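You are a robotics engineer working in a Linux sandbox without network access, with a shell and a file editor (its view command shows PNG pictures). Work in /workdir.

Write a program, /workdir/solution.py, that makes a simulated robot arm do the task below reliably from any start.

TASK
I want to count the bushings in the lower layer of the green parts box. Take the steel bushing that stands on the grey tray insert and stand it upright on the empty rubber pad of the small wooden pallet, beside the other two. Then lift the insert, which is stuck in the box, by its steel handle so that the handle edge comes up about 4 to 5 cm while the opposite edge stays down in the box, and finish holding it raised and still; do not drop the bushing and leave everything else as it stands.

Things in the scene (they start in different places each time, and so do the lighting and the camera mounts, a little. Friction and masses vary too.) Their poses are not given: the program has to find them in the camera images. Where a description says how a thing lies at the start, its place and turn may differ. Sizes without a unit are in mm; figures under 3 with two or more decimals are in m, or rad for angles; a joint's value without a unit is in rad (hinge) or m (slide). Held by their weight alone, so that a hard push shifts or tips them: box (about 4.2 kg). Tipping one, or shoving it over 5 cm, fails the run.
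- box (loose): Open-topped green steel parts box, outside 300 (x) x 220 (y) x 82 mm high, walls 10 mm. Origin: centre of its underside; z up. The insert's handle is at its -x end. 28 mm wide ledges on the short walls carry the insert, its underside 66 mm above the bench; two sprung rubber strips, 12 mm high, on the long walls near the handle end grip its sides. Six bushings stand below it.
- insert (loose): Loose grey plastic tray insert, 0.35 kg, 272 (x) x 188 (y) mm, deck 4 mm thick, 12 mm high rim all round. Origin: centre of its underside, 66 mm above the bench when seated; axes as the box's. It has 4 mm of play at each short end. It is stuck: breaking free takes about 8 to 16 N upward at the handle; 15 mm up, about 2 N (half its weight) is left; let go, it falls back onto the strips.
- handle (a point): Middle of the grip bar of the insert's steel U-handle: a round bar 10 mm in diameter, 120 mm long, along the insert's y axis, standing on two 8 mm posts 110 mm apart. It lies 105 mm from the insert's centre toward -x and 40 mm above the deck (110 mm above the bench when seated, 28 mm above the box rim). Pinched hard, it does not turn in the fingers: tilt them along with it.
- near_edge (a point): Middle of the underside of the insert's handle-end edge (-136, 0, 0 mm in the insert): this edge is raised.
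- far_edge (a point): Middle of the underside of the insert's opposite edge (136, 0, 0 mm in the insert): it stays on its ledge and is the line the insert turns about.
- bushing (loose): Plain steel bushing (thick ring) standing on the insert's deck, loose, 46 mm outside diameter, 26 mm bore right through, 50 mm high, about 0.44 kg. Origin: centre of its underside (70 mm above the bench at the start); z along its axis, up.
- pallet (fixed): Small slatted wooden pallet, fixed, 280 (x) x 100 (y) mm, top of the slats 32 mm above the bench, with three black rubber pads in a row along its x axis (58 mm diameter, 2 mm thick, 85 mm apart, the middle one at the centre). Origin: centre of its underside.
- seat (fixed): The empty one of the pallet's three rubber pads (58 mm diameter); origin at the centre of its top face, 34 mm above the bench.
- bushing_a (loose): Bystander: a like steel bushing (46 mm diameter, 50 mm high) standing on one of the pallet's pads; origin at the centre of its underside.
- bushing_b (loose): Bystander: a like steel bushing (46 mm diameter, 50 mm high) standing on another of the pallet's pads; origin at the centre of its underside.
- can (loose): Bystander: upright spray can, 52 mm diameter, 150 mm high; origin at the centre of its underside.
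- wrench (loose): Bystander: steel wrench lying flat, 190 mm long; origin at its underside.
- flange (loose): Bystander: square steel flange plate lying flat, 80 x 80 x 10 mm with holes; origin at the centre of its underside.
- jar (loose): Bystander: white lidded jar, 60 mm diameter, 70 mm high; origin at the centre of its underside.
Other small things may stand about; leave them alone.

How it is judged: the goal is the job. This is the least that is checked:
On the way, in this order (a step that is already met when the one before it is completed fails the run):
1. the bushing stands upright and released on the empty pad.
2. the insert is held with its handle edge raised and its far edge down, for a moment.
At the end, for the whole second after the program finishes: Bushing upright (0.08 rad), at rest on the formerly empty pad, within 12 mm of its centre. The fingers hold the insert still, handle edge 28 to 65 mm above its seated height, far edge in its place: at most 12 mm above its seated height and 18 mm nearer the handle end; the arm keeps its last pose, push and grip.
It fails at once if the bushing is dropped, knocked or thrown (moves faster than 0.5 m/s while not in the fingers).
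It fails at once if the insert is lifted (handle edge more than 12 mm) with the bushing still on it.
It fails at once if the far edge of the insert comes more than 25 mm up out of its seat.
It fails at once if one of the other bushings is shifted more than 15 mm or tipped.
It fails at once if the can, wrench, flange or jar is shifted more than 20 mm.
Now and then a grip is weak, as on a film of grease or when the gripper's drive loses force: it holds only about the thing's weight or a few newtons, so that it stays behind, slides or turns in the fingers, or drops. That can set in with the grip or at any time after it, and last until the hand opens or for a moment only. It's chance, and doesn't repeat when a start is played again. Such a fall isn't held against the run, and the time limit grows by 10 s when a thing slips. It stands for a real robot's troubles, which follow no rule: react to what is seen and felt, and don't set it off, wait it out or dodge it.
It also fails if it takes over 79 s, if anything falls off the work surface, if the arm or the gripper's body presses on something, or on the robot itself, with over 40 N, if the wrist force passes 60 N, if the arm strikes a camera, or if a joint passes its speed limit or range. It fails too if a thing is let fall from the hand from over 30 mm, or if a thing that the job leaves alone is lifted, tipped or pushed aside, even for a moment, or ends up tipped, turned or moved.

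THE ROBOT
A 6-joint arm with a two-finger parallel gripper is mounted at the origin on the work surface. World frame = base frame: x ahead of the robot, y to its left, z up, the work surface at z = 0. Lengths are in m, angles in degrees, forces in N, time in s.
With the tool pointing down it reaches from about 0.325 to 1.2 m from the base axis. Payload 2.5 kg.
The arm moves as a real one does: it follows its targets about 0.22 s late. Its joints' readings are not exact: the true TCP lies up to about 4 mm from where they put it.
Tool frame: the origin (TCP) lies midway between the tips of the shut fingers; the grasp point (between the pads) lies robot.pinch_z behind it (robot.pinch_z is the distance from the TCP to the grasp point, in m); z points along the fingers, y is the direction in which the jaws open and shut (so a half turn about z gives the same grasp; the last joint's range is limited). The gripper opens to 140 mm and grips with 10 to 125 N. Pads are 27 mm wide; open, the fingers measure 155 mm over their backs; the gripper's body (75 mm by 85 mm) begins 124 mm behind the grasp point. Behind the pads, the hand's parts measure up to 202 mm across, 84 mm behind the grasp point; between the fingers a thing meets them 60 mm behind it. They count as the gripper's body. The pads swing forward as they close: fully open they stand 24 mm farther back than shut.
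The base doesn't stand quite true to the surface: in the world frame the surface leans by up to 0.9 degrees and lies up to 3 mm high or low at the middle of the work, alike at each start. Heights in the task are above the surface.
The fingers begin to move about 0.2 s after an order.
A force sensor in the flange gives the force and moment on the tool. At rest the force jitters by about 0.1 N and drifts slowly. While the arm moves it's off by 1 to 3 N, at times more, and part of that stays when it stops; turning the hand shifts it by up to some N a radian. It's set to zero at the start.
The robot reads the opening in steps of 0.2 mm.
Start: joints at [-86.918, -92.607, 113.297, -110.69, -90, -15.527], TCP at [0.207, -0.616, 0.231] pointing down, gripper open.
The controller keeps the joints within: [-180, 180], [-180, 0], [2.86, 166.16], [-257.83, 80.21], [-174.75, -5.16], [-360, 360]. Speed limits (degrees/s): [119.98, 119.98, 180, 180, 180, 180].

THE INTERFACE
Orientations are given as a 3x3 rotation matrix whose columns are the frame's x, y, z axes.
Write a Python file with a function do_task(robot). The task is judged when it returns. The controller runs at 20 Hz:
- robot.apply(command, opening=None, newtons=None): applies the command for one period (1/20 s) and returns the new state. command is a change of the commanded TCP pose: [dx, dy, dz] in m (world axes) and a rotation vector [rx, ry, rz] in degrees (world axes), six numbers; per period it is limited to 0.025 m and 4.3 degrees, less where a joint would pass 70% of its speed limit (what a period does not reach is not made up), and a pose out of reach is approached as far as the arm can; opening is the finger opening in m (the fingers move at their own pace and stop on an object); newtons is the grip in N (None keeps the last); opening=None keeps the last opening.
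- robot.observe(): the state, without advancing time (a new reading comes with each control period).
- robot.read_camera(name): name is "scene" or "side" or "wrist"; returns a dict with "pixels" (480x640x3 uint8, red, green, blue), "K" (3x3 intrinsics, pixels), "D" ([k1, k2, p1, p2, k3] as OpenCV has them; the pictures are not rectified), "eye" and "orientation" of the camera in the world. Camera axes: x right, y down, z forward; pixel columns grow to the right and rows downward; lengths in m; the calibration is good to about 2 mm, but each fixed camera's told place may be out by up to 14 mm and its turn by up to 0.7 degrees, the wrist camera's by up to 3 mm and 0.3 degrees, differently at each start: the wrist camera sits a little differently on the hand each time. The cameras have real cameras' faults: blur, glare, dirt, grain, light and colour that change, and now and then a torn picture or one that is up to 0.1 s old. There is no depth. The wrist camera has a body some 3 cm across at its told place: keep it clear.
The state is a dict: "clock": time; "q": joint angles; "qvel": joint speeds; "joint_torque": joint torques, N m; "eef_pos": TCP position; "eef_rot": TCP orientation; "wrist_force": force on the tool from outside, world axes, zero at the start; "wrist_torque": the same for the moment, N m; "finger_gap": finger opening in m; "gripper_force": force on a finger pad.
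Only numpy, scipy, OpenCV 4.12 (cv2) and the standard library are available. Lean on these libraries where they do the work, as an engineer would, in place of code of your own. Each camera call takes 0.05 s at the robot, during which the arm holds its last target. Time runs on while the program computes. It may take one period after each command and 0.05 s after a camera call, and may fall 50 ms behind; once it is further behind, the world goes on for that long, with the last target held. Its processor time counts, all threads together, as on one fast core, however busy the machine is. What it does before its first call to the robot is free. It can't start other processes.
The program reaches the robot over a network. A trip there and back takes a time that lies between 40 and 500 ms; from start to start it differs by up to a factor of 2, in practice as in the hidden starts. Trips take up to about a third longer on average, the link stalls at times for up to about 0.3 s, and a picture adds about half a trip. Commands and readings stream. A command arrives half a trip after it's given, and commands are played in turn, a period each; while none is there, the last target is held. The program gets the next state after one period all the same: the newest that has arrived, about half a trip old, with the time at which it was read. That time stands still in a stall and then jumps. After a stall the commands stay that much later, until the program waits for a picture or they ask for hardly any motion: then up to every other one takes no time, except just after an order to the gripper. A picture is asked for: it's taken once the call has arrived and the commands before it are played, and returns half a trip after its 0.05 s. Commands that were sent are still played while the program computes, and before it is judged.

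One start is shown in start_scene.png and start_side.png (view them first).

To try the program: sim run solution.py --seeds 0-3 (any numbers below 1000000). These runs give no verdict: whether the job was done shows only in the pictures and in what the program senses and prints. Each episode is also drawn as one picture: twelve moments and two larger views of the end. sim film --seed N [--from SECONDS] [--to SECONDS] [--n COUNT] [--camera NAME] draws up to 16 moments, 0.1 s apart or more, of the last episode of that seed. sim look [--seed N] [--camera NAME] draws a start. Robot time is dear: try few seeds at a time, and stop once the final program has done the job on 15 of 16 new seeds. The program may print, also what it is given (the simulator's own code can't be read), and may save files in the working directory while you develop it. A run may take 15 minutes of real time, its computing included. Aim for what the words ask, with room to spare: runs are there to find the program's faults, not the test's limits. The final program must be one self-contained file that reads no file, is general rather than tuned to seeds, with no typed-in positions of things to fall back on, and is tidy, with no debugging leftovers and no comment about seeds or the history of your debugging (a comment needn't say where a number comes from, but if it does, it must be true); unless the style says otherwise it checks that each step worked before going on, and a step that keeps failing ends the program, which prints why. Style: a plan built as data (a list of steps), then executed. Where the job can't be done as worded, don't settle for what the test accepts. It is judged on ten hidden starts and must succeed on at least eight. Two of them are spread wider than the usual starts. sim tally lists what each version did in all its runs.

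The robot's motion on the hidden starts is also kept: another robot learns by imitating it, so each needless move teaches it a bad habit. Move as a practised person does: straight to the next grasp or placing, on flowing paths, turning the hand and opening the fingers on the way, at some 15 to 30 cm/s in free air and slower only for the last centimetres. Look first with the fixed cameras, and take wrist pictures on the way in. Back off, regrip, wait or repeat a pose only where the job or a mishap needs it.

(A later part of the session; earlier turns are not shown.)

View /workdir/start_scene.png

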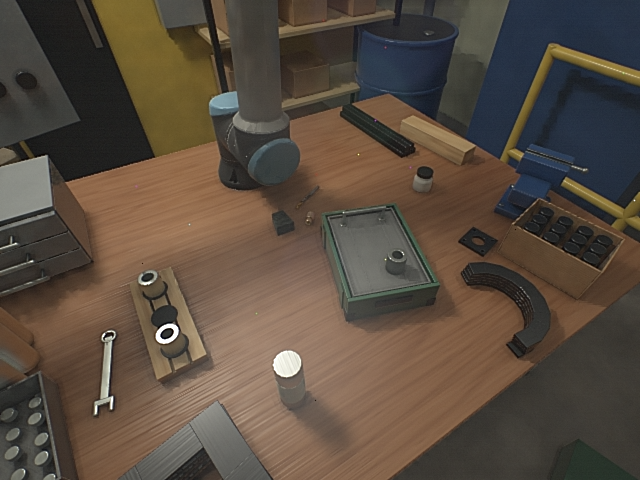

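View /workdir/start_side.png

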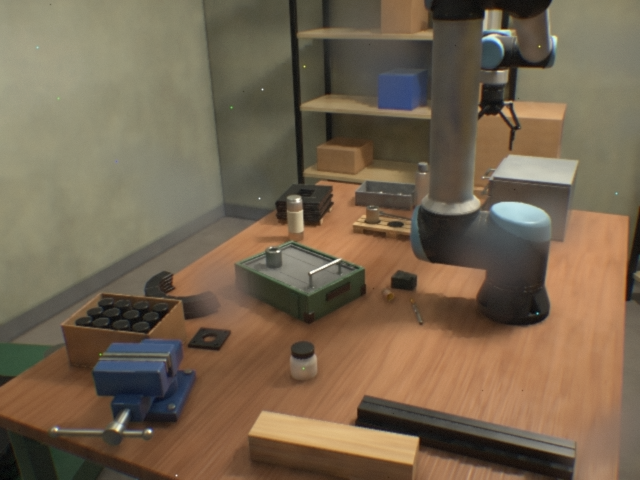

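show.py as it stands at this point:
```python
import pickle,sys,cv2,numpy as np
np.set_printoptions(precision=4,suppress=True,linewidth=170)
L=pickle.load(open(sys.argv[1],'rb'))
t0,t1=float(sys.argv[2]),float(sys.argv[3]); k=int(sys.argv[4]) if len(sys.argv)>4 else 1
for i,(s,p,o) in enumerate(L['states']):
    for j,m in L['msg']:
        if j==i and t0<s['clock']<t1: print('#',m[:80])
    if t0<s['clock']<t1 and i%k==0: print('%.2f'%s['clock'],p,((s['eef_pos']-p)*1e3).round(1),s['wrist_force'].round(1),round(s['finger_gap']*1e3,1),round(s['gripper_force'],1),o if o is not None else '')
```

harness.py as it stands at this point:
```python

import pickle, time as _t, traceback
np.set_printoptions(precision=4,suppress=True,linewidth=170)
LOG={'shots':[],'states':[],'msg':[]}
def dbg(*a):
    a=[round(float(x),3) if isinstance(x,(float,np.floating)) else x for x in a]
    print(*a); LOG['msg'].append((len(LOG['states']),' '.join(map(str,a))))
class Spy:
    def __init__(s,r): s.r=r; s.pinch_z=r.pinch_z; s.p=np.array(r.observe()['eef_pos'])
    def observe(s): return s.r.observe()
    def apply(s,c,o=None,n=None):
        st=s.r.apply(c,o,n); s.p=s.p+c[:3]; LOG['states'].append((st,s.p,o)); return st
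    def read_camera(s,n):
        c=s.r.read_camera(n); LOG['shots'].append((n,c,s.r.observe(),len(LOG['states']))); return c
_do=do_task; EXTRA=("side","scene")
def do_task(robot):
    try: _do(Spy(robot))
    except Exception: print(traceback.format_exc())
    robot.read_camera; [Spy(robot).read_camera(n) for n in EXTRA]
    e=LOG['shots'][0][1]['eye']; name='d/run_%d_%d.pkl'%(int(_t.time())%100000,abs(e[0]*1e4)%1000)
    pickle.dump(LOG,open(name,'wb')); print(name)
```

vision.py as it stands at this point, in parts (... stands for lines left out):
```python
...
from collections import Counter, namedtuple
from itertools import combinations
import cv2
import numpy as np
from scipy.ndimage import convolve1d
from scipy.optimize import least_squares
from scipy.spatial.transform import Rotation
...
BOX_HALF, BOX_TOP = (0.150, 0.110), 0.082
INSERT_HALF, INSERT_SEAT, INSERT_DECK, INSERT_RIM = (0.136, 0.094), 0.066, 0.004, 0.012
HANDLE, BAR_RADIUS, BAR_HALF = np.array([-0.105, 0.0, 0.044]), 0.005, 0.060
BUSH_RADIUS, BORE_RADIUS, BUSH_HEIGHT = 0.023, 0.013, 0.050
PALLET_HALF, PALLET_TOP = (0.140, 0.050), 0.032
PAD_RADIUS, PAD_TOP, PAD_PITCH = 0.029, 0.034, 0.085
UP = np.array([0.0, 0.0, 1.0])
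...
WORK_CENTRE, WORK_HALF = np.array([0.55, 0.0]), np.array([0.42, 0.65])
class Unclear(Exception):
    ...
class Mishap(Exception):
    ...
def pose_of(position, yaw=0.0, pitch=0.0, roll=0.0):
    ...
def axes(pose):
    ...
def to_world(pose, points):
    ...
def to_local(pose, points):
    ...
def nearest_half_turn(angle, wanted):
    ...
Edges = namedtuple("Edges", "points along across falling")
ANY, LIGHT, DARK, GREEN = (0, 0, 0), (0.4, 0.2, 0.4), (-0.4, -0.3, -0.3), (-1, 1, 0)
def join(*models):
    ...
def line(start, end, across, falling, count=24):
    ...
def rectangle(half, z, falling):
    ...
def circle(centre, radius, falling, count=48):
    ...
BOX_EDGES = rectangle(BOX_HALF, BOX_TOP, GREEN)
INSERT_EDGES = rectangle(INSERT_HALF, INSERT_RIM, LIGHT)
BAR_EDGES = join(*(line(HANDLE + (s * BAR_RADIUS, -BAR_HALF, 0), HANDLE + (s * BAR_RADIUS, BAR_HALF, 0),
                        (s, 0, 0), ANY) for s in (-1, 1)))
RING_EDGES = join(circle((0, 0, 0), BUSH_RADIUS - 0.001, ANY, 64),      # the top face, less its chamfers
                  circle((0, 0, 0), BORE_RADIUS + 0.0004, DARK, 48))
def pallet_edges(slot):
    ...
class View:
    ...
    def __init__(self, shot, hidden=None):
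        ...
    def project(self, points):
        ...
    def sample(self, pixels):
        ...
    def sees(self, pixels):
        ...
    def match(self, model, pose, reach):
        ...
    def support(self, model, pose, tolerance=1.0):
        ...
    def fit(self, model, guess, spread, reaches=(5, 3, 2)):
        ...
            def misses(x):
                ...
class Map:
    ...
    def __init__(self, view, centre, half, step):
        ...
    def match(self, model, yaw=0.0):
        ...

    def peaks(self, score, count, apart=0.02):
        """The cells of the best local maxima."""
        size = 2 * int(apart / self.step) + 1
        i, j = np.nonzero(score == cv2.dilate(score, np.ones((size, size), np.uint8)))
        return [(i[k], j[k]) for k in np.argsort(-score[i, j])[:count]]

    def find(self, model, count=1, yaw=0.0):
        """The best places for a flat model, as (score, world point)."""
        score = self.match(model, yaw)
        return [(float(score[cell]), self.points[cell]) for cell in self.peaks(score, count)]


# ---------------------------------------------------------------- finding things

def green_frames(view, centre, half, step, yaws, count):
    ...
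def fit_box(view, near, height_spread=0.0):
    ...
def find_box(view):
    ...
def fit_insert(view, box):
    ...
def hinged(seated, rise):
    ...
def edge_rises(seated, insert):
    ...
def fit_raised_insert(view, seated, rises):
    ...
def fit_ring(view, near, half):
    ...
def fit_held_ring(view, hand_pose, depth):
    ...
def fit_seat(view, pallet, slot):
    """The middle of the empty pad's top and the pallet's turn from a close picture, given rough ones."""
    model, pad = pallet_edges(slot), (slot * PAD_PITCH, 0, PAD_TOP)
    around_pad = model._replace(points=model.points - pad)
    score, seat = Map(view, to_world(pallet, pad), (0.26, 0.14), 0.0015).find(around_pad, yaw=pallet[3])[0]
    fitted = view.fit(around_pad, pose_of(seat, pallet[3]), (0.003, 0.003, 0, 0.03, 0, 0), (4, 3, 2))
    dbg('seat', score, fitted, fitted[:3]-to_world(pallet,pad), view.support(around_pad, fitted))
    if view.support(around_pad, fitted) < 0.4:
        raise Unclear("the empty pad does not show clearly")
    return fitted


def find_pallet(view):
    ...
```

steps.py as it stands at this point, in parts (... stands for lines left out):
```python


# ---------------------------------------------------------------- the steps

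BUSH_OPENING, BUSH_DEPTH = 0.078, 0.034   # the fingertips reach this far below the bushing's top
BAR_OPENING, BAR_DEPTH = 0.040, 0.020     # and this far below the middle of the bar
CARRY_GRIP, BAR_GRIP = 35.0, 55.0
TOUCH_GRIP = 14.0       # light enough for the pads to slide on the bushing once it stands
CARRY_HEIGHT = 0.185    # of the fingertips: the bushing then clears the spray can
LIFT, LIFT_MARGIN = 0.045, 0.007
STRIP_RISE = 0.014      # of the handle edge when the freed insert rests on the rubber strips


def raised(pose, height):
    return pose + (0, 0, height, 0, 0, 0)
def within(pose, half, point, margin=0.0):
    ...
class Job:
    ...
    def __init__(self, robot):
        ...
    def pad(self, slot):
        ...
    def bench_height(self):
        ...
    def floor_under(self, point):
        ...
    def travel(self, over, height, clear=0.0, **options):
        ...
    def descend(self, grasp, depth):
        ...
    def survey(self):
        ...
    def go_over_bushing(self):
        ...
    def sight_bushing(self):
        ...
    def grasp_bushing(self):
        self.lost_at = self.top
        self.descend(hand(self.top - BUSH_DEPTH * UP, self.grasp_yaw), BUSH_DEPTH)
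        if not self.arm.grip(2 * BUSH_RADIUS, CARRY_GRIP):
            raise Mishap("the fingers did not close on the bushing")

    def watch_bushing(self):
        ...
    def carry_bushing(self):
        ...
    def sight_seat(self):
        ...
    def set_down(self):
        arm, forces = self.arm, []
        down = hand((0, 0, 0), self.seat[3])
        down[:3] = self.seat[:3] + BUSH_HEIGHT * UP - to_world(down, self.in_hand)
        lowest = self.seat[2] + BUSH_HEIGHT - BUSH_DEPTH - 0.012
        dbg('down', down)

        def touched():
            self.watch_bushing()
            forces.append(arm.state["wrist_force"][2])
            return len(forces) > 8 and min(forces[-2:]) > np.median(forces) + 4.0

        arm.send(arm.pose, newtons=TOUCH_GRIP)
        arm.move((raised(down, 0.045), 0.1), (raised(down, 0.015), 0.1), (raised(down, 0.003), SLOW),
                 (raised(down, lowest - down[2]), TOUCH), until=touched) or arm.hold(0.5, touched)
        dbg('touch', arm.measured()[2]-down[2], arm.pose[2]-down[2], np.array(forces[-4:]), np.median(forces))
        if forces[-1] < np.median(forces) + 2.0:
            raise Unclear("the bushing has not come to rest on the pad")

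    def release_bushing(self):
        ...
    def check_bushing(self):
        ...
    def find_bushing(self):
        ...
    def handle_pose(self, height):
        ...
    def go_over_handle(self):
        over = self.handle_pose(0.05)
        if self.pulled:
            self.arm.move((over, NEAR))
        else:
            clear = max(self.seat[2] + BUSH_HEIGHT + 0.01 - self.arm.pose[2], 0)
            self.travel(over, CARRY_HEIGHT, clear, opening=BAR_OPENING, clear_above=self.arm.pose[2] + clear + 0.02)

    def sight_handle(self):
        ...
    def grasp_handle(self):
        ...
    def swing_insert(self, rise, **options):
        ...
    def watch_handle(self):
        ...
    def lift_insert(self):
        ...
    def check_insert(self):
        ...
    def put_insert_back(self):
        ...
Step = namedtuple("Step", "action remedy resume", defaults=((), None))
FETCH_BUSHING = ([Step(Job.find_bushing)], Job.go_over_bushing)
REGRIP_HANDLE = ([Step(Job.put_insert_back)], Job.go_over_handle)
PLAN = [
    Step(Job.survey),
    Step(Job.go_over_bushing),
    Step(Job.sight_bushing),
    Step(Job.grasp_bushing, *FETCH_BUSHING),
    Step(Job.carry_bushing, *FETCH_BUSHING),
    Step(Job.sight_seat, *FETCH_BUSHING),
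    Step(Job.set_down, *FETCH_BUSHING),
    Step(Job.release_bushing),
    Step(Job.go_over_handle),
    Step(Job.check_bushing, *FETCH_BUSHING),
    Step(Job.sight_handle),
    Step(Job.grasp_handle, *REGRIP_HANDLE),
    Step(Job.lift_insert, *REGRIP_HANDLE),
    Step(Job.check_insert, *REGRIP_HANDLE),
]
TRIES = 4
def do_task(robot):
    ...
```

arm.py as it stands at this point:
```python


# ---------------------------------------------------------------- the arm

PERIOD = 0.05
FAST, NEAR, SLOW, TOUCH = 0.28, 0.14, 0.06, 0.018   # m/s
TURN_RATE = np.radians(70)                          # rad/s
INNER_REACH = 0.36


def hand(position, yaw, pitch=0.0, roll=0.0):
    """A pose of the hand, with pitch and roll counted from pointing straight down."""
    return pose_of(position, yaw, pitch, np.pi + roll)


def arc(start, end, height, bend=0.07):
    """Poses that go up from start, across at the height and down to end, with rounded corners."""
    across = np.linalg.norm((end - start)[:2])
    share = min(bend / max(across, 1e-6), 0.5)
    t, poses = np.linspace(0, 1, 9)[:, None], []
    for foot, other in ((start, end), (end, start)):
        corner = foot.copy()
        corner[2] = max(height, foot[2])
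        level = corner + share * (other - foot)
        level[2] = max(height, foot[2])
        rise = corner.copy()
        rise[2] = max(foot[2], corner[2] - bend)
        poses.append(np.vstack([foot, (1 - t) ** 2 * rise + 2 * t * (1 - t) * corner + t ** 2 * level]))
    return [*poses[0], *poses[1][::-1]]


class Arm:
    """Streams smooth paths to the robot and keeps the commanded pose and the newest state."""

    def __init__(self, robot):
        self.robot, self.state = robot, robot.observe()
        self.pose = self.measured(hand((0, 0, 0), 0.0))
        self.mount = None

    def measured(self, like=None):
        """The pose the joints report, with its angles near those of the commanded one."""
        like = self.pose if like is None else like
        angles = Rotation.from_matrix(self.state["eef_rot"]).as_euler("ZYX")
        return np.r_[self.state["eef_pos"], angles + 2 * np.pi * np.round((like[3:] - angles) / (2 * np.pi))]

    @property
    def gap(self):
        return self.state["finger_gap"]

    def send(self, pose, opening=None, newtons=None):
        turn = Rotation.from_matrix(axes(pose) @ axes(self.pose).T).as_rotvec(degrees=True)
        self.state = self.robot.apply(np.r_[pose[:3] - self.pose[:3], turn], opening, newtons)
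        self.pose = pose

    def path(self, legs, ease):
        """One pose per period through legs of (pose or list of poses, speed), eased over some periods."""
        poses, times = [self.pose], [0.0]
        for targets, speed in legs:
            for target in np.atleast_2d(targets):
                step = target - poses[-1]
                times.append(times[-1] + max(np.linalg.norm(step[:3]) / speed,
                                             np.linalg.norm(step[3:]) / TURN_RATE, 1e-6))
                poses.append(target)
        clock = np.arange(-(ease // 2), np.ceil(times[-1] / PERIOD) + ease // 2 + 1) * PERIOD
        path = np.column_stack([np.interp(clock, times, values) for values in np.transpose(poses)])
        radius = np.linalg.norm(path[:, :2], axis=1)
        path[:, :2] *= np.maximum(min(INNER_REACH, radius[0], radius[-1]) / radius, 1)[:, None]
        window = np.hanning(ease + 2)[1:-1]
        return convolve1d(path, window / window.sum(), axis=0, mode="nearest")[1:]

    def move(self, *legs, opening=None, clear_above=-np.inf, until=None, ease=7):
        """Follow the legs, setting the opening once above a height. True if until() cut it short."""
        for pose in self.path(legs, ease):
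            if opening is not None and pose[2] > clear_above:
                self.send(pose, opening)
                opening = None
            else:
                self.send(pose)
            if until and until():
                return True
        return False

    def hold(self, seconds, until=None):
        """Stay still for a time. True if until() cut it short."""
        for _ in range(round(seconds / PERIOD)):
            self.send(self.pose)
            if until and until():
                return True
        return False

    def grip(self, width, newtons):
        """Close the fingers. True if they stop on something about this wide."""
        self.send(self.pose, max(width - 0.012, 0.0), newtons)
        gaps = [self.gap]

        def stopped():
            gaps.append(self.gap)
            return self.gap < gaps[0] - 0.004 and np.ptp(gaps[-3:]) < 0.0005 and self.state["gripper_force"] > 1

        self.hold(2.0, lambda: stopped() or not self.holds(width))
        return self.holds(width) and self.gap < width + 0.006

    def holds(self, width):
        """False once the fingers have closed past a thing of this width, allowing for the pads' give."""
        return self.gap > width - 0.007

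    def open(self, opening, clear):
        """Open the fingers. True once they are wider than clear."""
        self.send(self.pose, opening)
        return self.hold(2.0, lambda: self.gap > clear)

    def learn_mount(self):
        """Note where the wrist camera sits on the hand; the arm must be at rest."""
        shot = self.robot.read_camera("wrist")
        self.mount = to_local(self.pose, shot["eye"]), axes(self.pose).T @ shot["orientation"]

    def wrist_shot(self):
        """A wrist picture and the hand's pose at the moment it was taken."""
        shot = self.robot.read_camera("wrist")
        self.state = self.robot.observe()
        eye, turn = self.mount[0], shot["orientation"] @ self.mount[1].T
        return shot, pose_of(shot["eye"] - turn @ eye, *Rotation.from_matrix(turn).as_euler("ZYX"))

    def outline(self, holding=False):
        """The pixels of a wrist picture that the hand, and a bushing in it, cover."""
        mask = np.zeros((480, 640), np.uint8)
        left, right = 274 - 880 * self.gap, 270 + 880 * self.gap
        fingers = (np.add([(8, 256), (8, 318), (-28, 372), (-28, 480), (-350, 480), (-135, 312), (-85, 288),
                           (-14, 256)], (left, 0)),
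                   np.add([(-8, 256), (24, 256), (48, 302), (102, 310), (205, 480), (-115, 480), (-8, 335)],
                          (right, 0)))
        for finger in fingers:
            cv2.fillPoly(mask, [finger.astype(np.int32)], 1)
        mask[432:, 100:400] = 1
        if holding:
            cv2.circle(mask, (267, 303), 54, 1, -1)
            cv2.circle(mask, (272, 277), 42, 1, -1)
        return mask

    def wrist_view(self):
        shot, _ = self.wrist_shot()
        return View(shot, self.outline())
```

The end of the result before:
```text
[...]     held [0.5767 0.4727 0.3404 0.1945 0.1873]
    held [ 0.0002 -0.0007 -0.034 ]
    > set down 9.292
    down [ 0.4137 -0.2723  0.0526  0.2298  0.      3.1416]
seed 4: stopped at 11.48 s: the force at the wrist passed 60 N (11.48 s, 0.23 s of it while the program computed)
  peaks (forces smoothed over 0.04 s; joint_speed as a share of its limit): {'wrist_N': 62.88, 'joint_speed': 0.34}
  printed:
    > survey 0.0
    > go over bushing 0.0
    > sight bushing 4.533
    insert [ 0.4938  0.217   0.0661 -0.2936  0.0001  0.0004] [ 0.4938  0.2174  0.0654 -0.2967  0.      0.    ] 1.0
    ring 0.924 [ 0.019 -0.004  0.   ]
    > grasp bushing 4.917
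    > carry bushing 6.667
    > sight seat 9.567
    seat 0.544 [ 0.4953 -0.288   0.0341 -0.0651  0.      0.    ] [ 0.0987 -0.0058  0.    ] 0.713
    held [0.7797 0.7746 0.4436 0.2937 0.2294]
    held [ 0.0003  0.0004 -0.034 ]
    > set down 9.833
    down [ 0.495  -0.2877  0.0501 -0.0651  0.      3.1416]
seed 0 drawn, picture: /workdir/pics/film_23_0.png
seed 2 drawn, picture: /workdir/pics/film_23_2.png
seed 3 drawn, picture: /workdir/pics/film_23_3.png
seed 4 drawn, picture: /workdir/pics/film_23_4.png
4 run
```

```bash
cd /workdir; sim film --seed 3 --from 8.6 --to 10.9 --n 6 --camera wrist; sim film --seed 0 --from 9.6 --to 10.7 --n 8 --camera side; ls d | tail -5; sim tally
```

View /workdir/pics/film_23_0.png

```text
picture: /workdir/pics/part_0_3.png
picture: /workdir/pics/part_1_0.png
run_17039_160.pkl
run_17092_223.pkl
scout_0.510_0.220.pkl
scout_0.560_0.195.pkl
scout_0.565_0.140.pkl
version 1, cap.py: 14 runs, on seeds 0-13; peak wrist force 0 N, highest fall 0 mm, largest shift of a thing to be left alone 0 mm
version 2, scout.py: 3 runs, on seeds 14-16; peak wrist force 1 N, highest fall 0 mm, largest shift of a thing to be left alone 0 mm
version 3, dev.py: 2 runs, on seeds 0-1; peak wrist force 25 N, highest fall 0 mm, largest shift of a thing to be left alone 0 mm
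version 4, dev.py: 4 runs, on seeds 0,2-4; peak wrist force 64 N, highest fall 0 mm, largest shift of a thing to be left alone 0 mm
The program as it stands hasn't run.
```

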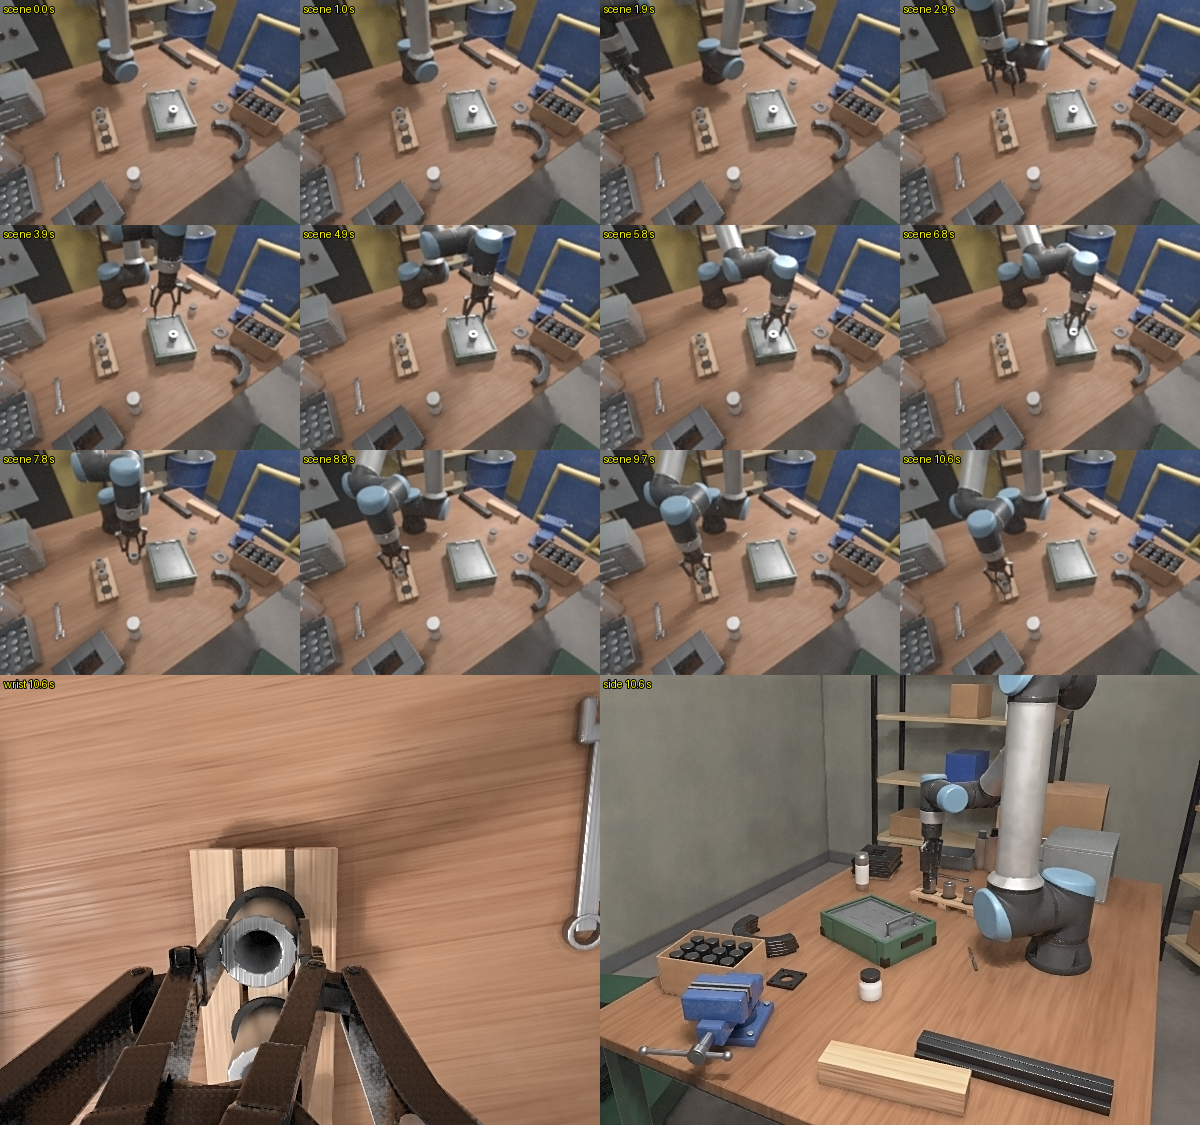

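```bash
cd /workdir; python3 - <<'E'
s=open('harness.py').read()
a=s.index('def do_task(robot):')
s=s[:a]+'''def do_task(robot):
    try:
        _do(Spy(robot)); [Spy(robot).read_camera(n) for n in EXTRA]
    except Exception: print(traceback.format_exc())
    finally: save()
NAME='d/run_%d.pkl'%(int(_t.time()*10)%1000000)
def save():
    pickle.dump(LOG,open(NAME,'wb'))
'''
s=s.replace("LOG['shots'].append((n,c,s.r.observe(),len(LOG['states'])));","LOG['shots'].append((n,c,s.r.observe(),len(LOG['states'])));").replace("    try:\n        _do","    print(NAME)\n    try:\n        _do")
open('harness.py','w').write(s)
s=open('vision.py').read()
s=s.replace('''    def find(self, model, count=1, yaw=0.0):
        """The best places for a flat model, as (score, world point)."""
        score = self.match(model, yaw)
''','''    def find(self, model, count=1, yaw=0.0, within=np.inf):
        """The best places for a flat model within a distance of the map's middle, as (score, world point)."""
        score = self.match(model, yaw)
        score[np.linalg.norm(self.points - self.points.mean((0, 1)), axis=2) > within] = -1
''')
s=s.replace('''    score, seat = Map(view, to_world(pallet, pad), (0.26, 0.14), 0.0015).find(around_pad, yaw=pallet[3])[0]''','''    score, seat = Map(view, to_world(pallet, pad), (0.26, 0.14), 0.0015).find(around_pad, 1, pallet[3], 0.036)[0]''')
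open('vision.py','w').write(s)
E
cat > probe.py <<'E'
def probe(self):
    arm=self.arm
    down = hand((0, 0, 0), self.seat[3]); down[:3] = self.seat[:3] + BUSH_HEIGHT * UP - to_world(down, self.in_hand)
    dbg('down',down)
    arm.send(arm.pose, newtons=TOUCH_GRIP)
    arm.move((raised(down,.045),.1),(raised(down,.003),.06))
    arm.send(arm.pose, 0.034, 10)
    arm.move((raised(down,-.012),.004),until=lambda: arm.state['wrist_force'][2]>22)
    arm.hold(.6)
    arm.open(.078,.05); arm.hold(.3)
PLAN=PLAN[:6]+[Step(probe)]
E
cat vision.py arm.py steps.py probe.py harness.py > dev.py; sim run dev.py --seeds 3; python3 show.py $(ls -t d/run*|head -1) 9 20 2
```

```text
seed 3: stopped at 12.89 s: the force at the wrist passed 60 N (12.89 s, 0.24 s of it while the program computed)
  peaks (forces smoothed over 0.04 s; joint_speed as a share of its limit): {'wrist_N': 61.32, 'joint_speed': 0.31}
  printed:
    d/run_175248.pkl
    > survey 0.0
    > go over bushing 0.0
    > sight bushing 4.175
    insert [0.5737 0.0145 0.0686 0.0559 0.0001 0.0003] [0.5737 0.0146 0.0675 0.0544 0.     0.    ] 0.96
    ring 0.934 [-0.004  0.003  0.   ]
    > grasp bushing 4.575
    > carry bushing 6.392
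    > sight seat 8.883
    seat 0.4 [ 0.331  -0.2909  0.0366  0.2241  0.      0.    ] [-0.0094 -0.0014  0.    ] 0.75
    held [0.5759 0.4728 0.3413 0.199  0.1977]
    held [ 0.0002 -0.0007 -0.034 ]
    > probe 9.342
    down [ 0.331  -0.2916  0.0526  0.2241  0.      3.1416]
seed 3 drawn, picture: /workdir/pics/film_24_3.png
1 run
# > sight seat 8.883
# seat 0.4 [ 0.331  -0.2909  0.0366  0.2241  0.      0.    ] [-0.0094 -0.0014  0. 
# held [0.5759 0.4728 0.3413 0.199  0.1977]
# held [ 0.0002 -0.0007 -0.034 ]
# > probe 9.342
# down [ 0.331  -0.2916  0.0526  0.2241  0.      3.1416]
9.51 [ 0.3288 -0.2923  0.1188] [-0.2  0.4  0. ] [-2.5  0.1 -4.8] 44.7 35.0 
9.61 [ 0.329  -0.2922  0.1162] [-0.5  0.3  2.5] [-2.8 -0.1 -4.8] 44.7 35.0 
9.71 [ 0.3298 -0.292   0.1089] [-1.2  0.1  9.7] [-2.7 -0.1 -4.8] 44.7 35.0 
9.80 [ 0.3306 -0.2918  0.1   ] [-2.  -0.2 18.6] [-2.6 -0.1 -4.7] 44.7 35.0 
9.90 [ 0.3309 -0.2917  0.0927] [-2.2 -0.3 25.4] [-2.6 -0.1 -4. ] 44.7 35.0 
10.01 [ 0.331  -0.2916  0.0865] [-2.  -0.3 28.8] [-2.6 -0.2 -4.2] 44.7 35.0 
10.11 [ 0.331  -0.2916  0.0805] [-1.4 -0.2 29.2] [-2.6  0.3 -4.8] 44.7 35.0 
10.21 [ 0.331  -0.2916  0.0745] [-0.8  0.  28. ] [-2.5 -0.1 -4.8] 44.7 35.0 
10.31 [ 0.331  -0.2916  0.0685] [-0.5  0.2 26.9] [-3.2 -0.7 -4.8] 44.7 35.0 
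10.41 [ 0.331  -0.2916  0.0626] [-0.3  0.3 26.3] [-2.7 -0.1 -5.4] 44.7 35.0 
10.51 [ 0.331  -0.2916  0.0579] [-0.2  0.3 24.8] [-3.   0.2 -4.4] 44.7 35.0 
10.60 [ 0.331  -0.2916  0.0559] [-0.2  0.3 21.2] [-2.6 -0.2 -4.9] 44.7 35.0 
10.70 [ 0.331  -0.2916  0.0556] [-0.2  0.3 15.5] [-2.2 -0.3 -5. ] 44.7 35.0 
10.81 [ 0.331  -0.2916  0.0556] [-0.2  0.3  9.5] [-2.8  0.3 -5.1] 44.7 35.0 
10.88 [ 0.331  -0.2916  0.0555] [-0.2  0.4  6. ] [-2.5 -0.  -5.3] 44.7 35.0 
10.99 [ 0.331  -0.2916  0.0552] [-0.2  0.5  2.7] [-2.3 -0.1 -5.3] 44.7 35.0 
11.11 [ 0.331  -0.2916  0.0548] [-0.2  0.4  1.4] [-2.5 -0.1 -4.9] 44.7 35.0 
11.21 [ 0.331  -0.2916  0.0544] [-0.2  0.4  1.2] [-2.2  0.  -4.8] 44.7 35.0 
11.31 [ 0.331  -0.2916  0.054 ] [-0.2  0.4  1.3] [-2.4 -0.1 -5.1] 44.7 35.0 
11.40 [ 0.331  -0.2916  0.0536] [-0.2  0.4  1.4] [-2.4  0.  -5. ] 44.7 35.0 
11.50 [ 0.331  -0.2916  0.0532] [-0.2  0.4  1.4] [-2.7  0.1 -5.1] 44.7 35.0 
11.60 [ 0.331  -0.2916  0.0528] [-0.2  0.4  1.5] [-2.7 -0.3 -5.1] 44.7 35.0 
11.70 [ 0.331  -0.2916  0.0524] [-0.2  0.4  1.5] [-2.6 -0.2 -4.8] 44.7 35.0 
11.81 [ 0.331  -0.2916  0.052 ] [-0.2  0.4  1.4] [-2.9  0.1 -5.3] 44.7 35.0 
11.91 [ 0.331  -0.2916  0.0516] [-0.2  0.4  1.4] [-2.4 -0.1 -5.1] 44.7 35.0 
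12.01 [ 0.331  -0.2916  0.0512] [-0.2  0.4  1.5] [-2.5 -0.1 -5.1] 44.7 35.0 
12.11 [ 0.331  -0.2916  0.0508] [-0.2  0.4  1.5] [-2.5  0.  -4.7] 44.7 35.0 
12.21 [ 0.331  -0.2916  0.0504] [-0.2  0.4  1.5] [-2.8  0.2 -4.7] 44.7 35.0 
12.30 [ 0.331  -0.2916  0.05  ] [-0.2  0.4  1.5] [-2.7 -0.  -4.9] 44.7 35.0 
12.41 [ 0.331  -0.2916  0.0496] [-0.2  0.4  1.5] [-2.3 -0.4 -4.8] 44.7 35.0 
12.51 [ 0.331  -0.2916  0.0492] [-0.2  0.4  1.5] [-3.6  3.1  1.5] 44.7 35.5 
12.61 [ 0.331  -0.2916  0.0488] [-0.1  0.3  1.7] [-7.3 10.5 16.1] 44.7 36.7 
12.71 [ 0.331  -0.2916  0.0486] [-0.   0.2  1.8] [-11.3  17.5  30.5] 44.7 37.9
```

```bash
cd /workdir; python3 - <<'E'
s=open('steps.py').read()
s=s.replace('''CARRY_GRIP, BAR_GRIP = 35.0, 55.0
TOUCH_GRIP = 14.0       # light enough for the pads to slide on the bushing once it stands
''','''BUSH_GRIP = 12.0        # light: the arm is stiff, so the pads must slide on the bushing once it stands
BAR_GRIP = 45.0
''').replace("CARRY_GRIP","BUSH_GRIP").replace("        arm.send(arm.pose, newtons=TOUCH_GRIP)\n","")
open('steps.py','w').write(s)
E
cat vision.py arm.py steps.py harness.py > dev.py; sim run dev.py --seeds 3; python3 show.py $(ls -t d/run*|head -1) 5.8 7.4 2;python3 show.py $(ls -t d/run*|head -1) 9.8 12.5 1
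```

```text
seed 3: ran (20.73 s, 0.29 s of it while the program computed)
  peaks (forces smoothed over 0.04 s; joint_speed as a share of its limit): {'wrist_N': 42.01, 'joint_speed': 0.33}
  printed:
    d/run_176233.pkl
    > survey 0.0
    > go over bushing 0.0
    > sight bushing 4.175
    insert [0.5737 0.0145 0.0686 0.0559 0.0001 0.0003] [0.5737 0.0146 0.0675 0.0544 0.     0.    ] 0.96
    ring 0.934 [-0.004  0.003  0.   ]
    > grasp bushing 4.575
    > carry bushing 6.392
    > sight seat 8.883
    seat 0.397 [ 0.331  -0.2909  0.0366  0.2247  0.      0.    ] [-0.0094 -0.0014  0.    ] 0.76
    held [0.5667 0.4718 0.3558 0.2121 0.2019]
    held [ 0.0002 -0.0007 -0.034 ]
    > set down 9.342
    down [ 0.331  -0.2916  0.0526  0.2247  0.      3.1416]
    touch -0.004 -0.011 [-4.9939 -4.7833 31.1946 30.7464] -4.743
    > release bushing 11.108
    > go over handle 11.6
    > check bushing 14.058
    check 0.799 [0.002  0.0011 0.    ]
    > sight handle 14.058
    insert [ 0.574   0.0124  0.0683  0.0572 -0.0009  0.0029] [0.5739 0.0125 0.0673 0.0552 0.     0.    ] 0.99
    bar 0.792 0.458
    > grasp handle 14.842
    > lift insert 16.5
    > check insert 18.05
    raised 0.045 0.967 [ 0.043  -0.0002]
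    Done: the bushing is on its pad and the insert's handle edge is 43 mm up.
seed 3 drawn, picture: /workdir/pics/film_25_3.png
1 run
5.88 [0.5884 0.0312 0.0886] [-0.  -0.   7.4] [-2.8  1.  -0.8] 78.0 0.0 
5.97 [0.5884 0.0312 0.0886] [-0.1  0.   3.7] [-2.2  0.5 -0.3] 78.0 0.0 
6.09 [0.5884 0.0312 0.0886] [-0.1  0.   1.2] [-2.4  0.3 -0. ] 78.0 0.0 
6.19 [0.5884 0.0312 0.0886] [-0.   0.   0.5] [-2.   0.4  0.1] 66.1 0.0 
6.29 [0.5884 0.0312 0.0886] [ 0.2 -0.1  0.3] [-1.2 -0.3  2.3] 45.9 13.3 
6.39 [0.5884 0.0312 0.0886] [ 0.2 -0.1  0.3] [-3.9  0.1  5.4] 45.9 13.5 
# > carry bushing 6.392
6.49 [0.5884 0.0312 0.0894] [ 0.2 -0.1 -0.4] [-4.2  0.1  6.1] 45.9 13.6 
6.59 [0.5884 0.0312 0.0944] [ 0.2 -0.1 -5.4] [-4.3  0.1  6.3] 45.9 13.6 
6.69 [0.588  0.0307 0.108 ] [  0.6   0.4 -19.1] [-4.7  0.2  6.2] 45.9 13.6 
6.79 [0.586  0.0282 0.1298] [  2.6   2.9 -40.9] [-2.4  0.   2.3] 45.9 13.4 
6.88 [0.5799 0.0207 0.1534] [  8.1  10.6 -63.9] [-2.4  0.2 -5.9] 45.9 13.0 
6.98 [0.5687 0.0066 0.1714] [ 19.   24.6 -78. ] [-2.   0.5 -6.8] 45.9 13.0 
7.09 [ 0.5534 -0.0124  0.1811] [ 33.8  43.1 -76.2] [-1.   0.6 -6.8] 45.9 13.0 
7.19 [ 0.5363 -0.0337  0.1844] [ 49.3  61.7 -62.1] [-1.7  0.7 -6.4] 45.9 13.0 
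7.29 [ 0.5188 -0.0555  0.185 ] [ 62.1  77.  -42.5] [-1.8  0.9 -5.4] 45.9 13.0 
7.32 [ 0.5013 -0.0774  0.185 ] [ 77.8  96.4 -37.6] [-1.7  1.2 -4.6] 45.9 13.0 
9.85 [ 0.331  -0.2916  0.0891] [-2.3 -0.3 28.9] [-2.5 -0.  -4.3] 45.9 13.0 
9.90 [ 0.331  -0.2916  0.0841] [-2.2 -0.3 33. ] [-2.6 -0.3 -3.8] 45.9 13.0 
9.96 [ 0.331  -0.2916  0.0792] [-2.  -0.4 36.1] [-2.7 -0.3 -4.2] 45.9 13.0 
10.01 [ 0.331  -0.2916  0.0744] [-1.7 -0.3 38.3] [-2.6 -0.3 -4.3] 45.9 13.0 
10.06 [ 0.331  -0.2916  0.0701] [-1.4 -0.3 39.5] [-2.7  0.5 -4.5] 45.9 13.0 
10.11 [ 0.331  -0.2916  0.0662] [-1.1 -0.2 39.5] [-2.6  0.4 -4.7] 45.9 13.0 
10.16 [ 0.331  -0.2916  0.0628] [-0.8 -0.1 38.7] [-2.4 -0.2 -4.9] 45.9 13.0 
10.21 [ 0.331  -0.2916  0.0599] [-0.6  0.  37. ] [-2.4 -0.1 -4.6] 45.9 13.0 
10.26 [ 0.331  -0.2916  0.0575] [-0.4  0.1 34.7] [-2.2 -0.9 -4.2] 45.9 13.0 
10.31 [ 0.331  -0.2916  0.0556] [-0.3  0.1 31.8] [-3.4 -0.7 -4.6] 45.9 13.0 
10.34 [ 0.331  -0.2916  0.0543] [-0.3  0.2 30. ] [-2.9 -0.4 -5.2] 45.9 13.0 
10.41 [ 0.331  -0.2916  0.0532] [-0.2  0.2 24.9] [-2.8 -0.1 -5.6] 45.9 13.0 
10.44 [ 0.331  -0.2916  0.0523] [-0.2  0.2 22.8] [-3.6 -0.5 -5.7] 45.9 13.0 
10.51 [ 0.331  -0.2916  0.0514] [-0.2  0.3 18.3] [-3.   0.2 -4.7] 45.9 13.0 
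10.54 [ 0.331  -0.2916  0.0505] [-0.2  0.3 16.8] [-2.4  0.2 -4.5] 45.9 13.0 
10.60 [ 0.331  -0.2916  0.0496] [-0.2  0.4 13.9] [-2.6 -0.2 -5.2] 45.9 13.0 
10.66 [ 0.331  -0.2916  0.0487] [-0.2  0.4 11.6] [-2.7 -0.2 -5.6] 45.9 13.0 
10.70 [ 0.331  -0.2916  0.0478] [-0.2  0.4 10.6] [-2.2 -0.3 -5.3] 45.9 13.0 
10.75 [ 0.331  -0.2916  0.0469] [-0.2  0.4  9.6] [-2.2  0.1 -5.5] 45.9 13.0 
10.81 [ 0.331  -0.2916  0.046 ] [-0.2  0.4  8.8] [-2.7  0.2 -5.1] 45.9 13.0 
10.84 [ 0.331  -0.2916  0.0451] [-0.2  0.4  8.8] [-2.5  0.2 -5.3] 45.9 13.0 
10.88 [ 0.331  -0.2916  0.0442] [-0.2  0.4  8.7] [-2.5 -0.1 -4.9] 45.9 13.0 
10.95 [ 0.331  -0.2916  0.0433] [-0.2  0.4  8.2] [-2.6  0.3 -5. ] 45.9 13.0 
10.99 [ 0.331  -0.2916  0.0424] [-0.2  0.4  8.2] [-2.4 -0.1 -4.8] 45.9 13.0 
11.06 [ 0.331  -0.2916  0.0417] [-0.   0.2  8.1] [-10.1  17.6  31.2] 45.9 15.7 
11.11 [ 0.331  -0.2916  0.0411] [0.1 0.2 7.9] [-9.2 18.1 30.7] 45.9 16.0 
# touch -0.004 -0.011 [-4.9939 -4.7833 31.1946 30.7464] -4.743
# > release bushing 11.108
11.15 [ 0.331  -0.2916  0.0411] [0.1 0.2 7.1] [-8.4 18.2 30.9] 45.9 16.2 0.078
11.21 [ 0.331  -0.2916  0.0411] [0.2 0.2 6.1] [-7.9 19.4 32. ] 45.9 16.6 
11.25 [ 0.331  -0.2916  0.0411] [0.2 0.2 5.4] [-8.4 20.  32.7] 45.9 16.9 
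11.31 [ 0.331  -0.2916  0.0411] [0.3 0.2 4.3] [-7.7 20.2 32.8] 45.9 17.3 
11.35 [ 0.331  -0.2916  0.0411] [0.3 0.2 3.6] [-7.7 20.8 33.6] 45.9 17.6 
11.40 [ 0.331  -0.2916  0.0411] [0.3 0.2 2.8] [-7.6 21.  34.1] 45.9 17.9 
11.46 [ 0.331  -0.2916  0.0411] [0.3 0.3 2. ] [-7.8 20.9 34.2] 45.9 18.2 
11.50 [ 0.331  -0.2916  0.0411] [0.3 0.3 1.5] [-7.9 21.7 35.8] 45.9 18.5 
11.56 [ 0.331  -0.2916  0.0411] [0.3 0.3 1.1] [-2.7  7.1  6.7] 46.8 3.1 
11.60 [ 0.331  -0.2916  0.0411] [0.1 0.  0.7] [-2.7 -0.3 -0.3] 55.8 0.0 
# > go over handle 11.6
11.66 [ 0.331  -0.2916  0.0413] [0.  0.  0.2] [-2.6  0.   0.1] 70.4 0.0 
11.70 [ 0.331  -0.2916  0.0419] [ 0.   0.  -0.5] [-2.6 -0.2 -0. ] 77.4 0.0 
11.76 [ 0.331  -0.2916  0.0434] [ 0.   0.  -2.2] [-2.7 -0.  -0.3] 78.0 0.0 
11.81 [ 0.331  -0.2916  0.0462] [-0.  0. -5.] [-2.8  0.1 -0.4] 78.0 0.0 
11.86 [ 0.331  -0.2916  0.0504] [-0.   0.  -9.2] [-2.6 -0.1 -0.3] 78.0 0.0 
11.91 [ 0.331  -0.2916  0.0559] [ -0.    0.  -14.7] [-2.6 -0.1 -0.3] 78.0 0.0 
11.96 [ 0.331  -0.2916  0.0623] [ -0.    0.  -21.1] [-2.7  0.1 -0.3] 78.0 0.0 
12.01 [ 0.331  -0.2916  0.0691] [ -0.    0.  -27.9] [-2.6 -0.2 -0.4] 78.0 0.0 
12.05 [ 0.331  -0.2916  0.0763] [ -0.    0.1 -34.9] [-2.8 -0.2 -0.7] 78.0 0.0 
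12.11 [ 0.331  -0.2916  0.084 ] [ -0.1   0.1 -41.7] [-2.5 -0.  -0.4] 78.0 0.0 
12.16 [ 0.3311 -0.2915  0.0926] [ -0.1   0.  -49. ] [-2.5 -0.2 -1.3] 78.0 0.0 
12.21 [ 0.3312 -0.2912  0.1025] [ -0.3  -0.3 -56.5] [-3.  -0.  -0.7] 78.0 0.0 
12.26 [ 0.3316 -0.2904  0.1136] [ -0.6  -1.1 -64.4] [-2.5  0.1 -0.4] 78.0 0.0 
12.30 [ 0.3323 -0.2887  0.1258] [ -1.4  -2.8 -73. ] [-3.2  0.  -0.7] 78.0 0.0 0.04
12.36 [ 0.3337 -0.2857  0.1382] [ -2.7  -5.9 -79.5] [-2.2 -0.1 -1.3] 78.0 0.0 
12.41 [ 0.3359 -0.2809  0.1501] [ -4.9 -10.7 -85.6] [-2.1 -0.3 -0.9] 78.0 0.0 
12.46 [ 0.339  -0.2743  0.1607] [ -7.9 -17.5 -89.6] [-2.5 -0.3 -1.8] 78.0 0.0
```

```bash
cd /workdir; python3 - <<'E'
s=open('arm.py').read()
s=s.replace('clear_above=-np.inf','once=None').replace("if opening is not None and pose[2] > clear_above:","if opening is not None and (once is None or once(pose)):").replace("setting the opening once above a height","setting the opening at once or once(pose) holds")
s=s.replace("0.06, 0.018","0.06, 0.015")
open('arm.py','w').write(s)
s=open('steps.py').read()
s=s.replace('''            self.travel(over, CARRY_HEIGHT, clear, opening=BAR_OPENING, clear_above=self.arm.pose[2] + clear + 0.02)''','''            free = self.arm.pose[2] + clear + 0.02
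            self.travel(over, CARRY_HEIGHT, clear, opening=BAR_OPENING, once=lambda pose: pose[2] > free)''')
s=s.replace('''        arm.move((raised(down, 0.045), 0.1), (raised(down, 0.015), 0.1), (raised(down, 0.003), SLOW),
                 (raised(down, lowest - down[2]), TOUCH), until=touched) or arm.hold(0.5, touched)''','''        arm.move((raised(down, 0.045), 0.1), (raised(down, 0.015), 0.1), (raised(down, 0.003), SLOW),
                 (raised(down, lowest - down[2]), TOUCH), until=touched,
                 opening=arm.gap + 0.0002, once=lambda pose: pose[2] < down[2] + 0.003) or arm.hold(0.5, touched)''').replace("BUSH_GRIP = 12.0","BUSH_GRIP = 10.0")
open('steps.py','w').write(s)
E
cat vision.py arm.py steps.py harness.py > dev.py; sim run dev.py --seeds 4; python3 show.py $(ls -t d/run*|head -1) 10.6 13 1
```

```text
seed 4: ran (29.69 s, 0.33 s of it while the program computed)
  peaks (forces smoothed over 0.04 s; joint_speed as a share of its limit): {'wrist_N': 31.91, 'joint_speed': 0.35}
  printed:
    d/run_177485.pkl
    > survey 0.0
    > go over bushing 0.0
    > sight bushing 4.442
    insert [ 0.4938  0.217   0.0661 -0.2935 -0.0001  0.0003] [ 0.4938  0.2173  0.0652 -0.2947  0.      0.    ] 1.0
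    ring 0.929 [ 0.019 -0.004  0.   ]
    > grasp bushing 4.817
    > carry bushing 6.517
    > sight seat 9.417
    seat 0.542 [ 0.4106 -0.2827  0.0341 -0.0653  0.      0.    ] [ 0.0141 -0.0004  0.    ] 0.732
    held [0.7781 0.7669 0.4285 0.2867 0.2251]
    held [ 0.0002  0.0004 -0.034 ]
    > set down 9.683
    down [ 0.4104 -0.2823  0.0501 -0.0653  0.      3.1416]
    touch -0.004 -0.009 [-3.7463 -3.4787  1.306  11.7984] -3.588
    > release bushing 11.483
    > go over handle 11.875
    > check bushing 15.025
    check 0.925 [-0.0023  0.0005  0.    ]
    > sight handle 15.025
    insert [ 0.4933  0.2163  0.0659 -0.2922 -0.0006  0.0059] [ 0.4934  0.2162  0.0643 -0.2913  0.      0.    ] 1.0
    bar 0.542 0.542
    > grasp handle 15.558
    > lift insert 17.1
    'lift insert' failed: the handle slipped out of the fingers.
    > put insert back 18.308
    > go over handle 18.808
    > check bushing 19.358
    check 0.95 [-0.0018  0.0006  0.    ]
    > sight handle 19.358
    raised 0.0 1.0 [-0.0004  0.0001]
    bar 0.583 0.5
    > grasp handle 19.892
    > lift insert 21.383
    'lift insert' failed: the handle slipped out of the fingers.
    > put insert back 22.592
    > go over handle 23.092
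    > check bushing 23.642
    check 0.926 [-0.0024  0.0005  0.    ]
    > sight handle 23.642
    raised 0.0 0.969 [-0.0008  0.0003]
    bar 0.5 0.521
    > grasp handle 24.15
    > lift insert 25.708
    > check insert 27.258
    raised 0.045 0.671 [ 0.044  -0.0007]
    raised 0.039 0.671 [ 0.0436 -0.0006]
    raised 0.033 0.686 [ 0.0433 -0.0005]
    raised 0.027 0.687 [ 0.0432 -0.0005]
    raised 0.021 0.517 [0.0236 0.0024]
    Done: the bushing is on its pad and the insert's handle edge is 43 mm up.
seed 4 drawn, picture: /workdir/pics/film_26_4.png
1 run
10.63 [ 0.4104 -0.2823  0.0567] [-1.7  0.2 27.7] [ 4.5 -2.3 -4.1] 45.2 10.3 
10.68 [ 0.4104 -0.2823  0.0545] [-1.1  0.2 25.5] [ 4.5 -2.  -3.2] 45.2 10.3 
10.73 [ 0.4104 -0.2823  0.0529] [-0.8  0.2 22.7] [ 5.  -2.7 -4.2] 45.2 10.3 0.04542
10.78 [ 0.4104 -0.2823  0.0518] [-0.5  0.2 19.6] [ 4.8 -2.2 -4.5] 45.2 10.3 
10.83 [ 0.4104 -0.2823  0.0509] [-0.4  0.2 16.5] [ 5.4 -2.1 -4.3] 45.2 10.3 
10.88 [ 0.4104 -0.2823  0.0502] [-0.3  0.3 13.6] [ 4.3 -1.7 -3.8] 45.2 10.3 
10.93 [ 0.4104 -0.2823  0.0494] [-0.3  0.3 11.2] [ 5.3 -1.3 -4.2] 45.2 10.3 
10.98 [ 0.4104 -0.2823  0.0487] [-0.3  0.3  9.3] [ 5.4 -1.3 -4. ] 45.2 10.3 
11.03 [ 0.4104 -0.2823  0.0479] [-0.3  0.3  7.9] [ 5.1 -1.6 -3.4] 45.2 10.3 
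11.08 [ 0.4104 -0.2823  0.0472] [-0.3  0.3  6.9] [ 4.9 -1.3 -3.3] 45.2 8.2 
11.13 [ 0.4104 -0.2823  0.0464] [-0.2  0.3  6.2] [ 4.8 -1.5 -3.4] 45.4 5.2 
11.18 [ 0.4104 -0.2823  0.0457] [-0.2  0.3  6. ] [ 5.  -1.8 -3.6] 45.4 5.1 
11.22 [ 0.4104 -0.2823  0.0449] [-0.2  0.3  5.7] [ 4.6 -1.7 -3.4] 45.4 5.1 
11.28 [ 0.4104 -0.2823  0.0442] [-0.2  0.3  5.3] [ 4.6 -1.8 -3.5] 45.4 5.1 
11.33 [ 0.4104 -0.2823  0.0434] [-0.2  0.3  5.2] [ 4.7 -1.8 -3.7] 45.4 5.1 
11.38 [ 0.4104 -0.2823  0.0427] [-0.2  0.3  5.3] [ 4.3 -1.4 -3.5] 45.4 5.1 
11.43 [ 0.4104 -0.2823  0.0419] [-0.2  0.3  5.1] [4.1 0.2 1.3] 45.4 5.3 
11.48 [ 0.4104 -0.2823  0.0412] [-0.   0.3  5.3] [ 2.7  6.4 11.8] 45.4 5.6 
# touch -0.004 -0.009 [-3.7463 -3.4787  1.306  11.7984] -3.588
# > release bushing 11.483
11.53 [ 0.4104 -0.2823  0.0412] [0.1 0.3 4.8] [ 3.1  6.8 12. ] 45.4 5.7 0.078
11.57 [ 0.4104 -0.2823  0.0412] [0.1 0.3 4.2] [ 3.5  6.9 12.6] 45.4 5.8 
11.62 [ 0.4104 -0.2823  0.0412] [0.2 0.3 3.4] [ 4.3  7.3 12.9] 45.4 5.9 
11.68 [ 0.4104 -0.2823  0.0412] [0.3 0.3 2.5] [ 4.8  7.6 13.2] 45.4 6.0 
11.73 [ 0.4104 -0.2823  0.0412] [0.3 0.3 1.8] [ 5.2  7.8 13.3] 45.4 6.1 
11.78 [ 0.4104 -0.2823  0.0412] [0.3 0.3 1.3] [ 5.2  7.5 13.4] 45.4 6.2 
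11.83 [ 0.4104 -0.2823  0.0412] [0.3 0.3 0.9] [ 5.2  7.6 13.6] 45.4 6.2 
11.88 [ 0.4104 -0.2823  0.0412] [0.2 0.1 0.6] [ 4.6 -2.1  0.5] 53.4 0.0 
# > go over handle 11.875
11.93 [ 0.4104 -0.2823  0.0413] [0.  0.  0.2] [ 4.9 -1.8  0.6] 67.8 0.0 
11.97 [ 0.4104 -0.2823  0.0419] [ 0.   0.  -0.5] [ 5.5 -1.7  0.2] 76.8 0.0 
12.03 [ 0.4104 -0.2823  0.0435] [ 0.   0.  -2.2] [ 5.3 -1.9  0.3] 78.0 0.0 
12.08 [ 0.4104 -0.2823  0.0463] [-0.  0. -5.] [ 5.2 -1.8  0.2] 78.0 0.0 
12.13 [ 0.4104 -0.2823  0.0505] [-0.   0.  -9.2] [ 5.1 -1.8  0.6] 78.0 0.0 
12.18 [ 0.4104 -0.2823  0.0559] [ -0.    0.  -14.7] [ 5.1 -1.6  0.4] 78.0 0.0 
12.23 [ 0.4104 -0.2823  0.0623] [ -0.1   0.1 -20.8] [ 5.1 -1.5 -0.2] 78.0 0.0 
12.28 [ 0.4104 -0.2823  0.0692] [ -0.1   0.1 -27.1] [ 5.  -1.6 -0.2] 78.0 0.0 
12.33 [ 0.4104 -0.2823  0.0766] [ -0.1   0.1 -33.2] [ 5.  -1.6 -0.1] 78.0 0.0 
12.38 [ 0.4104 -0.2823  0.0846] [ -0.1   0.1 -39.5] [ 5.2 -2.  -0.1] 78.0 0.0 
12.43 [ 0.4104 -0.2822  0.0937] [ -0.1  -0.  -45. ] [ 4.5 -2.3 -1.1] 78.0 0.0 
12.48 [ 0.4104 -0.2818  0.104 ] [ -0.1  -0.4 -51.2] [ 4.6 -1.7 -1.3] 78.0 0.0 
12.53 [ 0.4104 -0.2808  0.1156] [  0.   -1.5 -57.8] [ 5.  -2.7 -1. ] 78.0 0.0 0.04
12.58 [ 0.4103 -0.2787  0.128 ] [  0.1  -3.6 -64.4] [ 5.2 -1.5 -1.2] 78.0 0.0 
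12.63 [ 0.4102 -0.2751  0.1405] [  0.3  -7.3 -70.3] [ 5.3 -1.6 -0.6] 78.0 0.0 
12.68 [ 0.41   -0.2695  0.1522] [  0.5 -12.9 -74.7] [ 6.2 -1.4 -1.1] 78.0 0.0 
12.73 [ 0.4098 -0.2617  0.1625] [  0.8 -20.6 -76.7] [ 4.8 -1.3 -1.4] 78.0 0.0 
12.78 [ 0.4094 -0.2519  0.1707] [  1.2 -30.  -75.6] [ 5.4 -2.2 -0.8] 78.0 0.0 
12.83 [ 0.4091 -0.2404  0.1768] [  1.6 -40.6 -71.5] [ 5.7 -2.2 -1.4] 78.0 0.0 
12.88 [ 0.4087 -0.2277  0.1808] [  2.1 -51.7 -64.6] [ 5.6 -2.2 -0.7] 68.2 0.0 
12.93 [ 0.4082 -0.2143  0.1832] [  2.5 -62.3 -55.6] [ 4.5 -3.6 -0.1] 55.8 0.0 
12.98 [ 0.4078 -0.2005  0.1844] [  3.  -71.7 -45.7] [ 5.9 -3.2  0.9] 43.2 0.0
```

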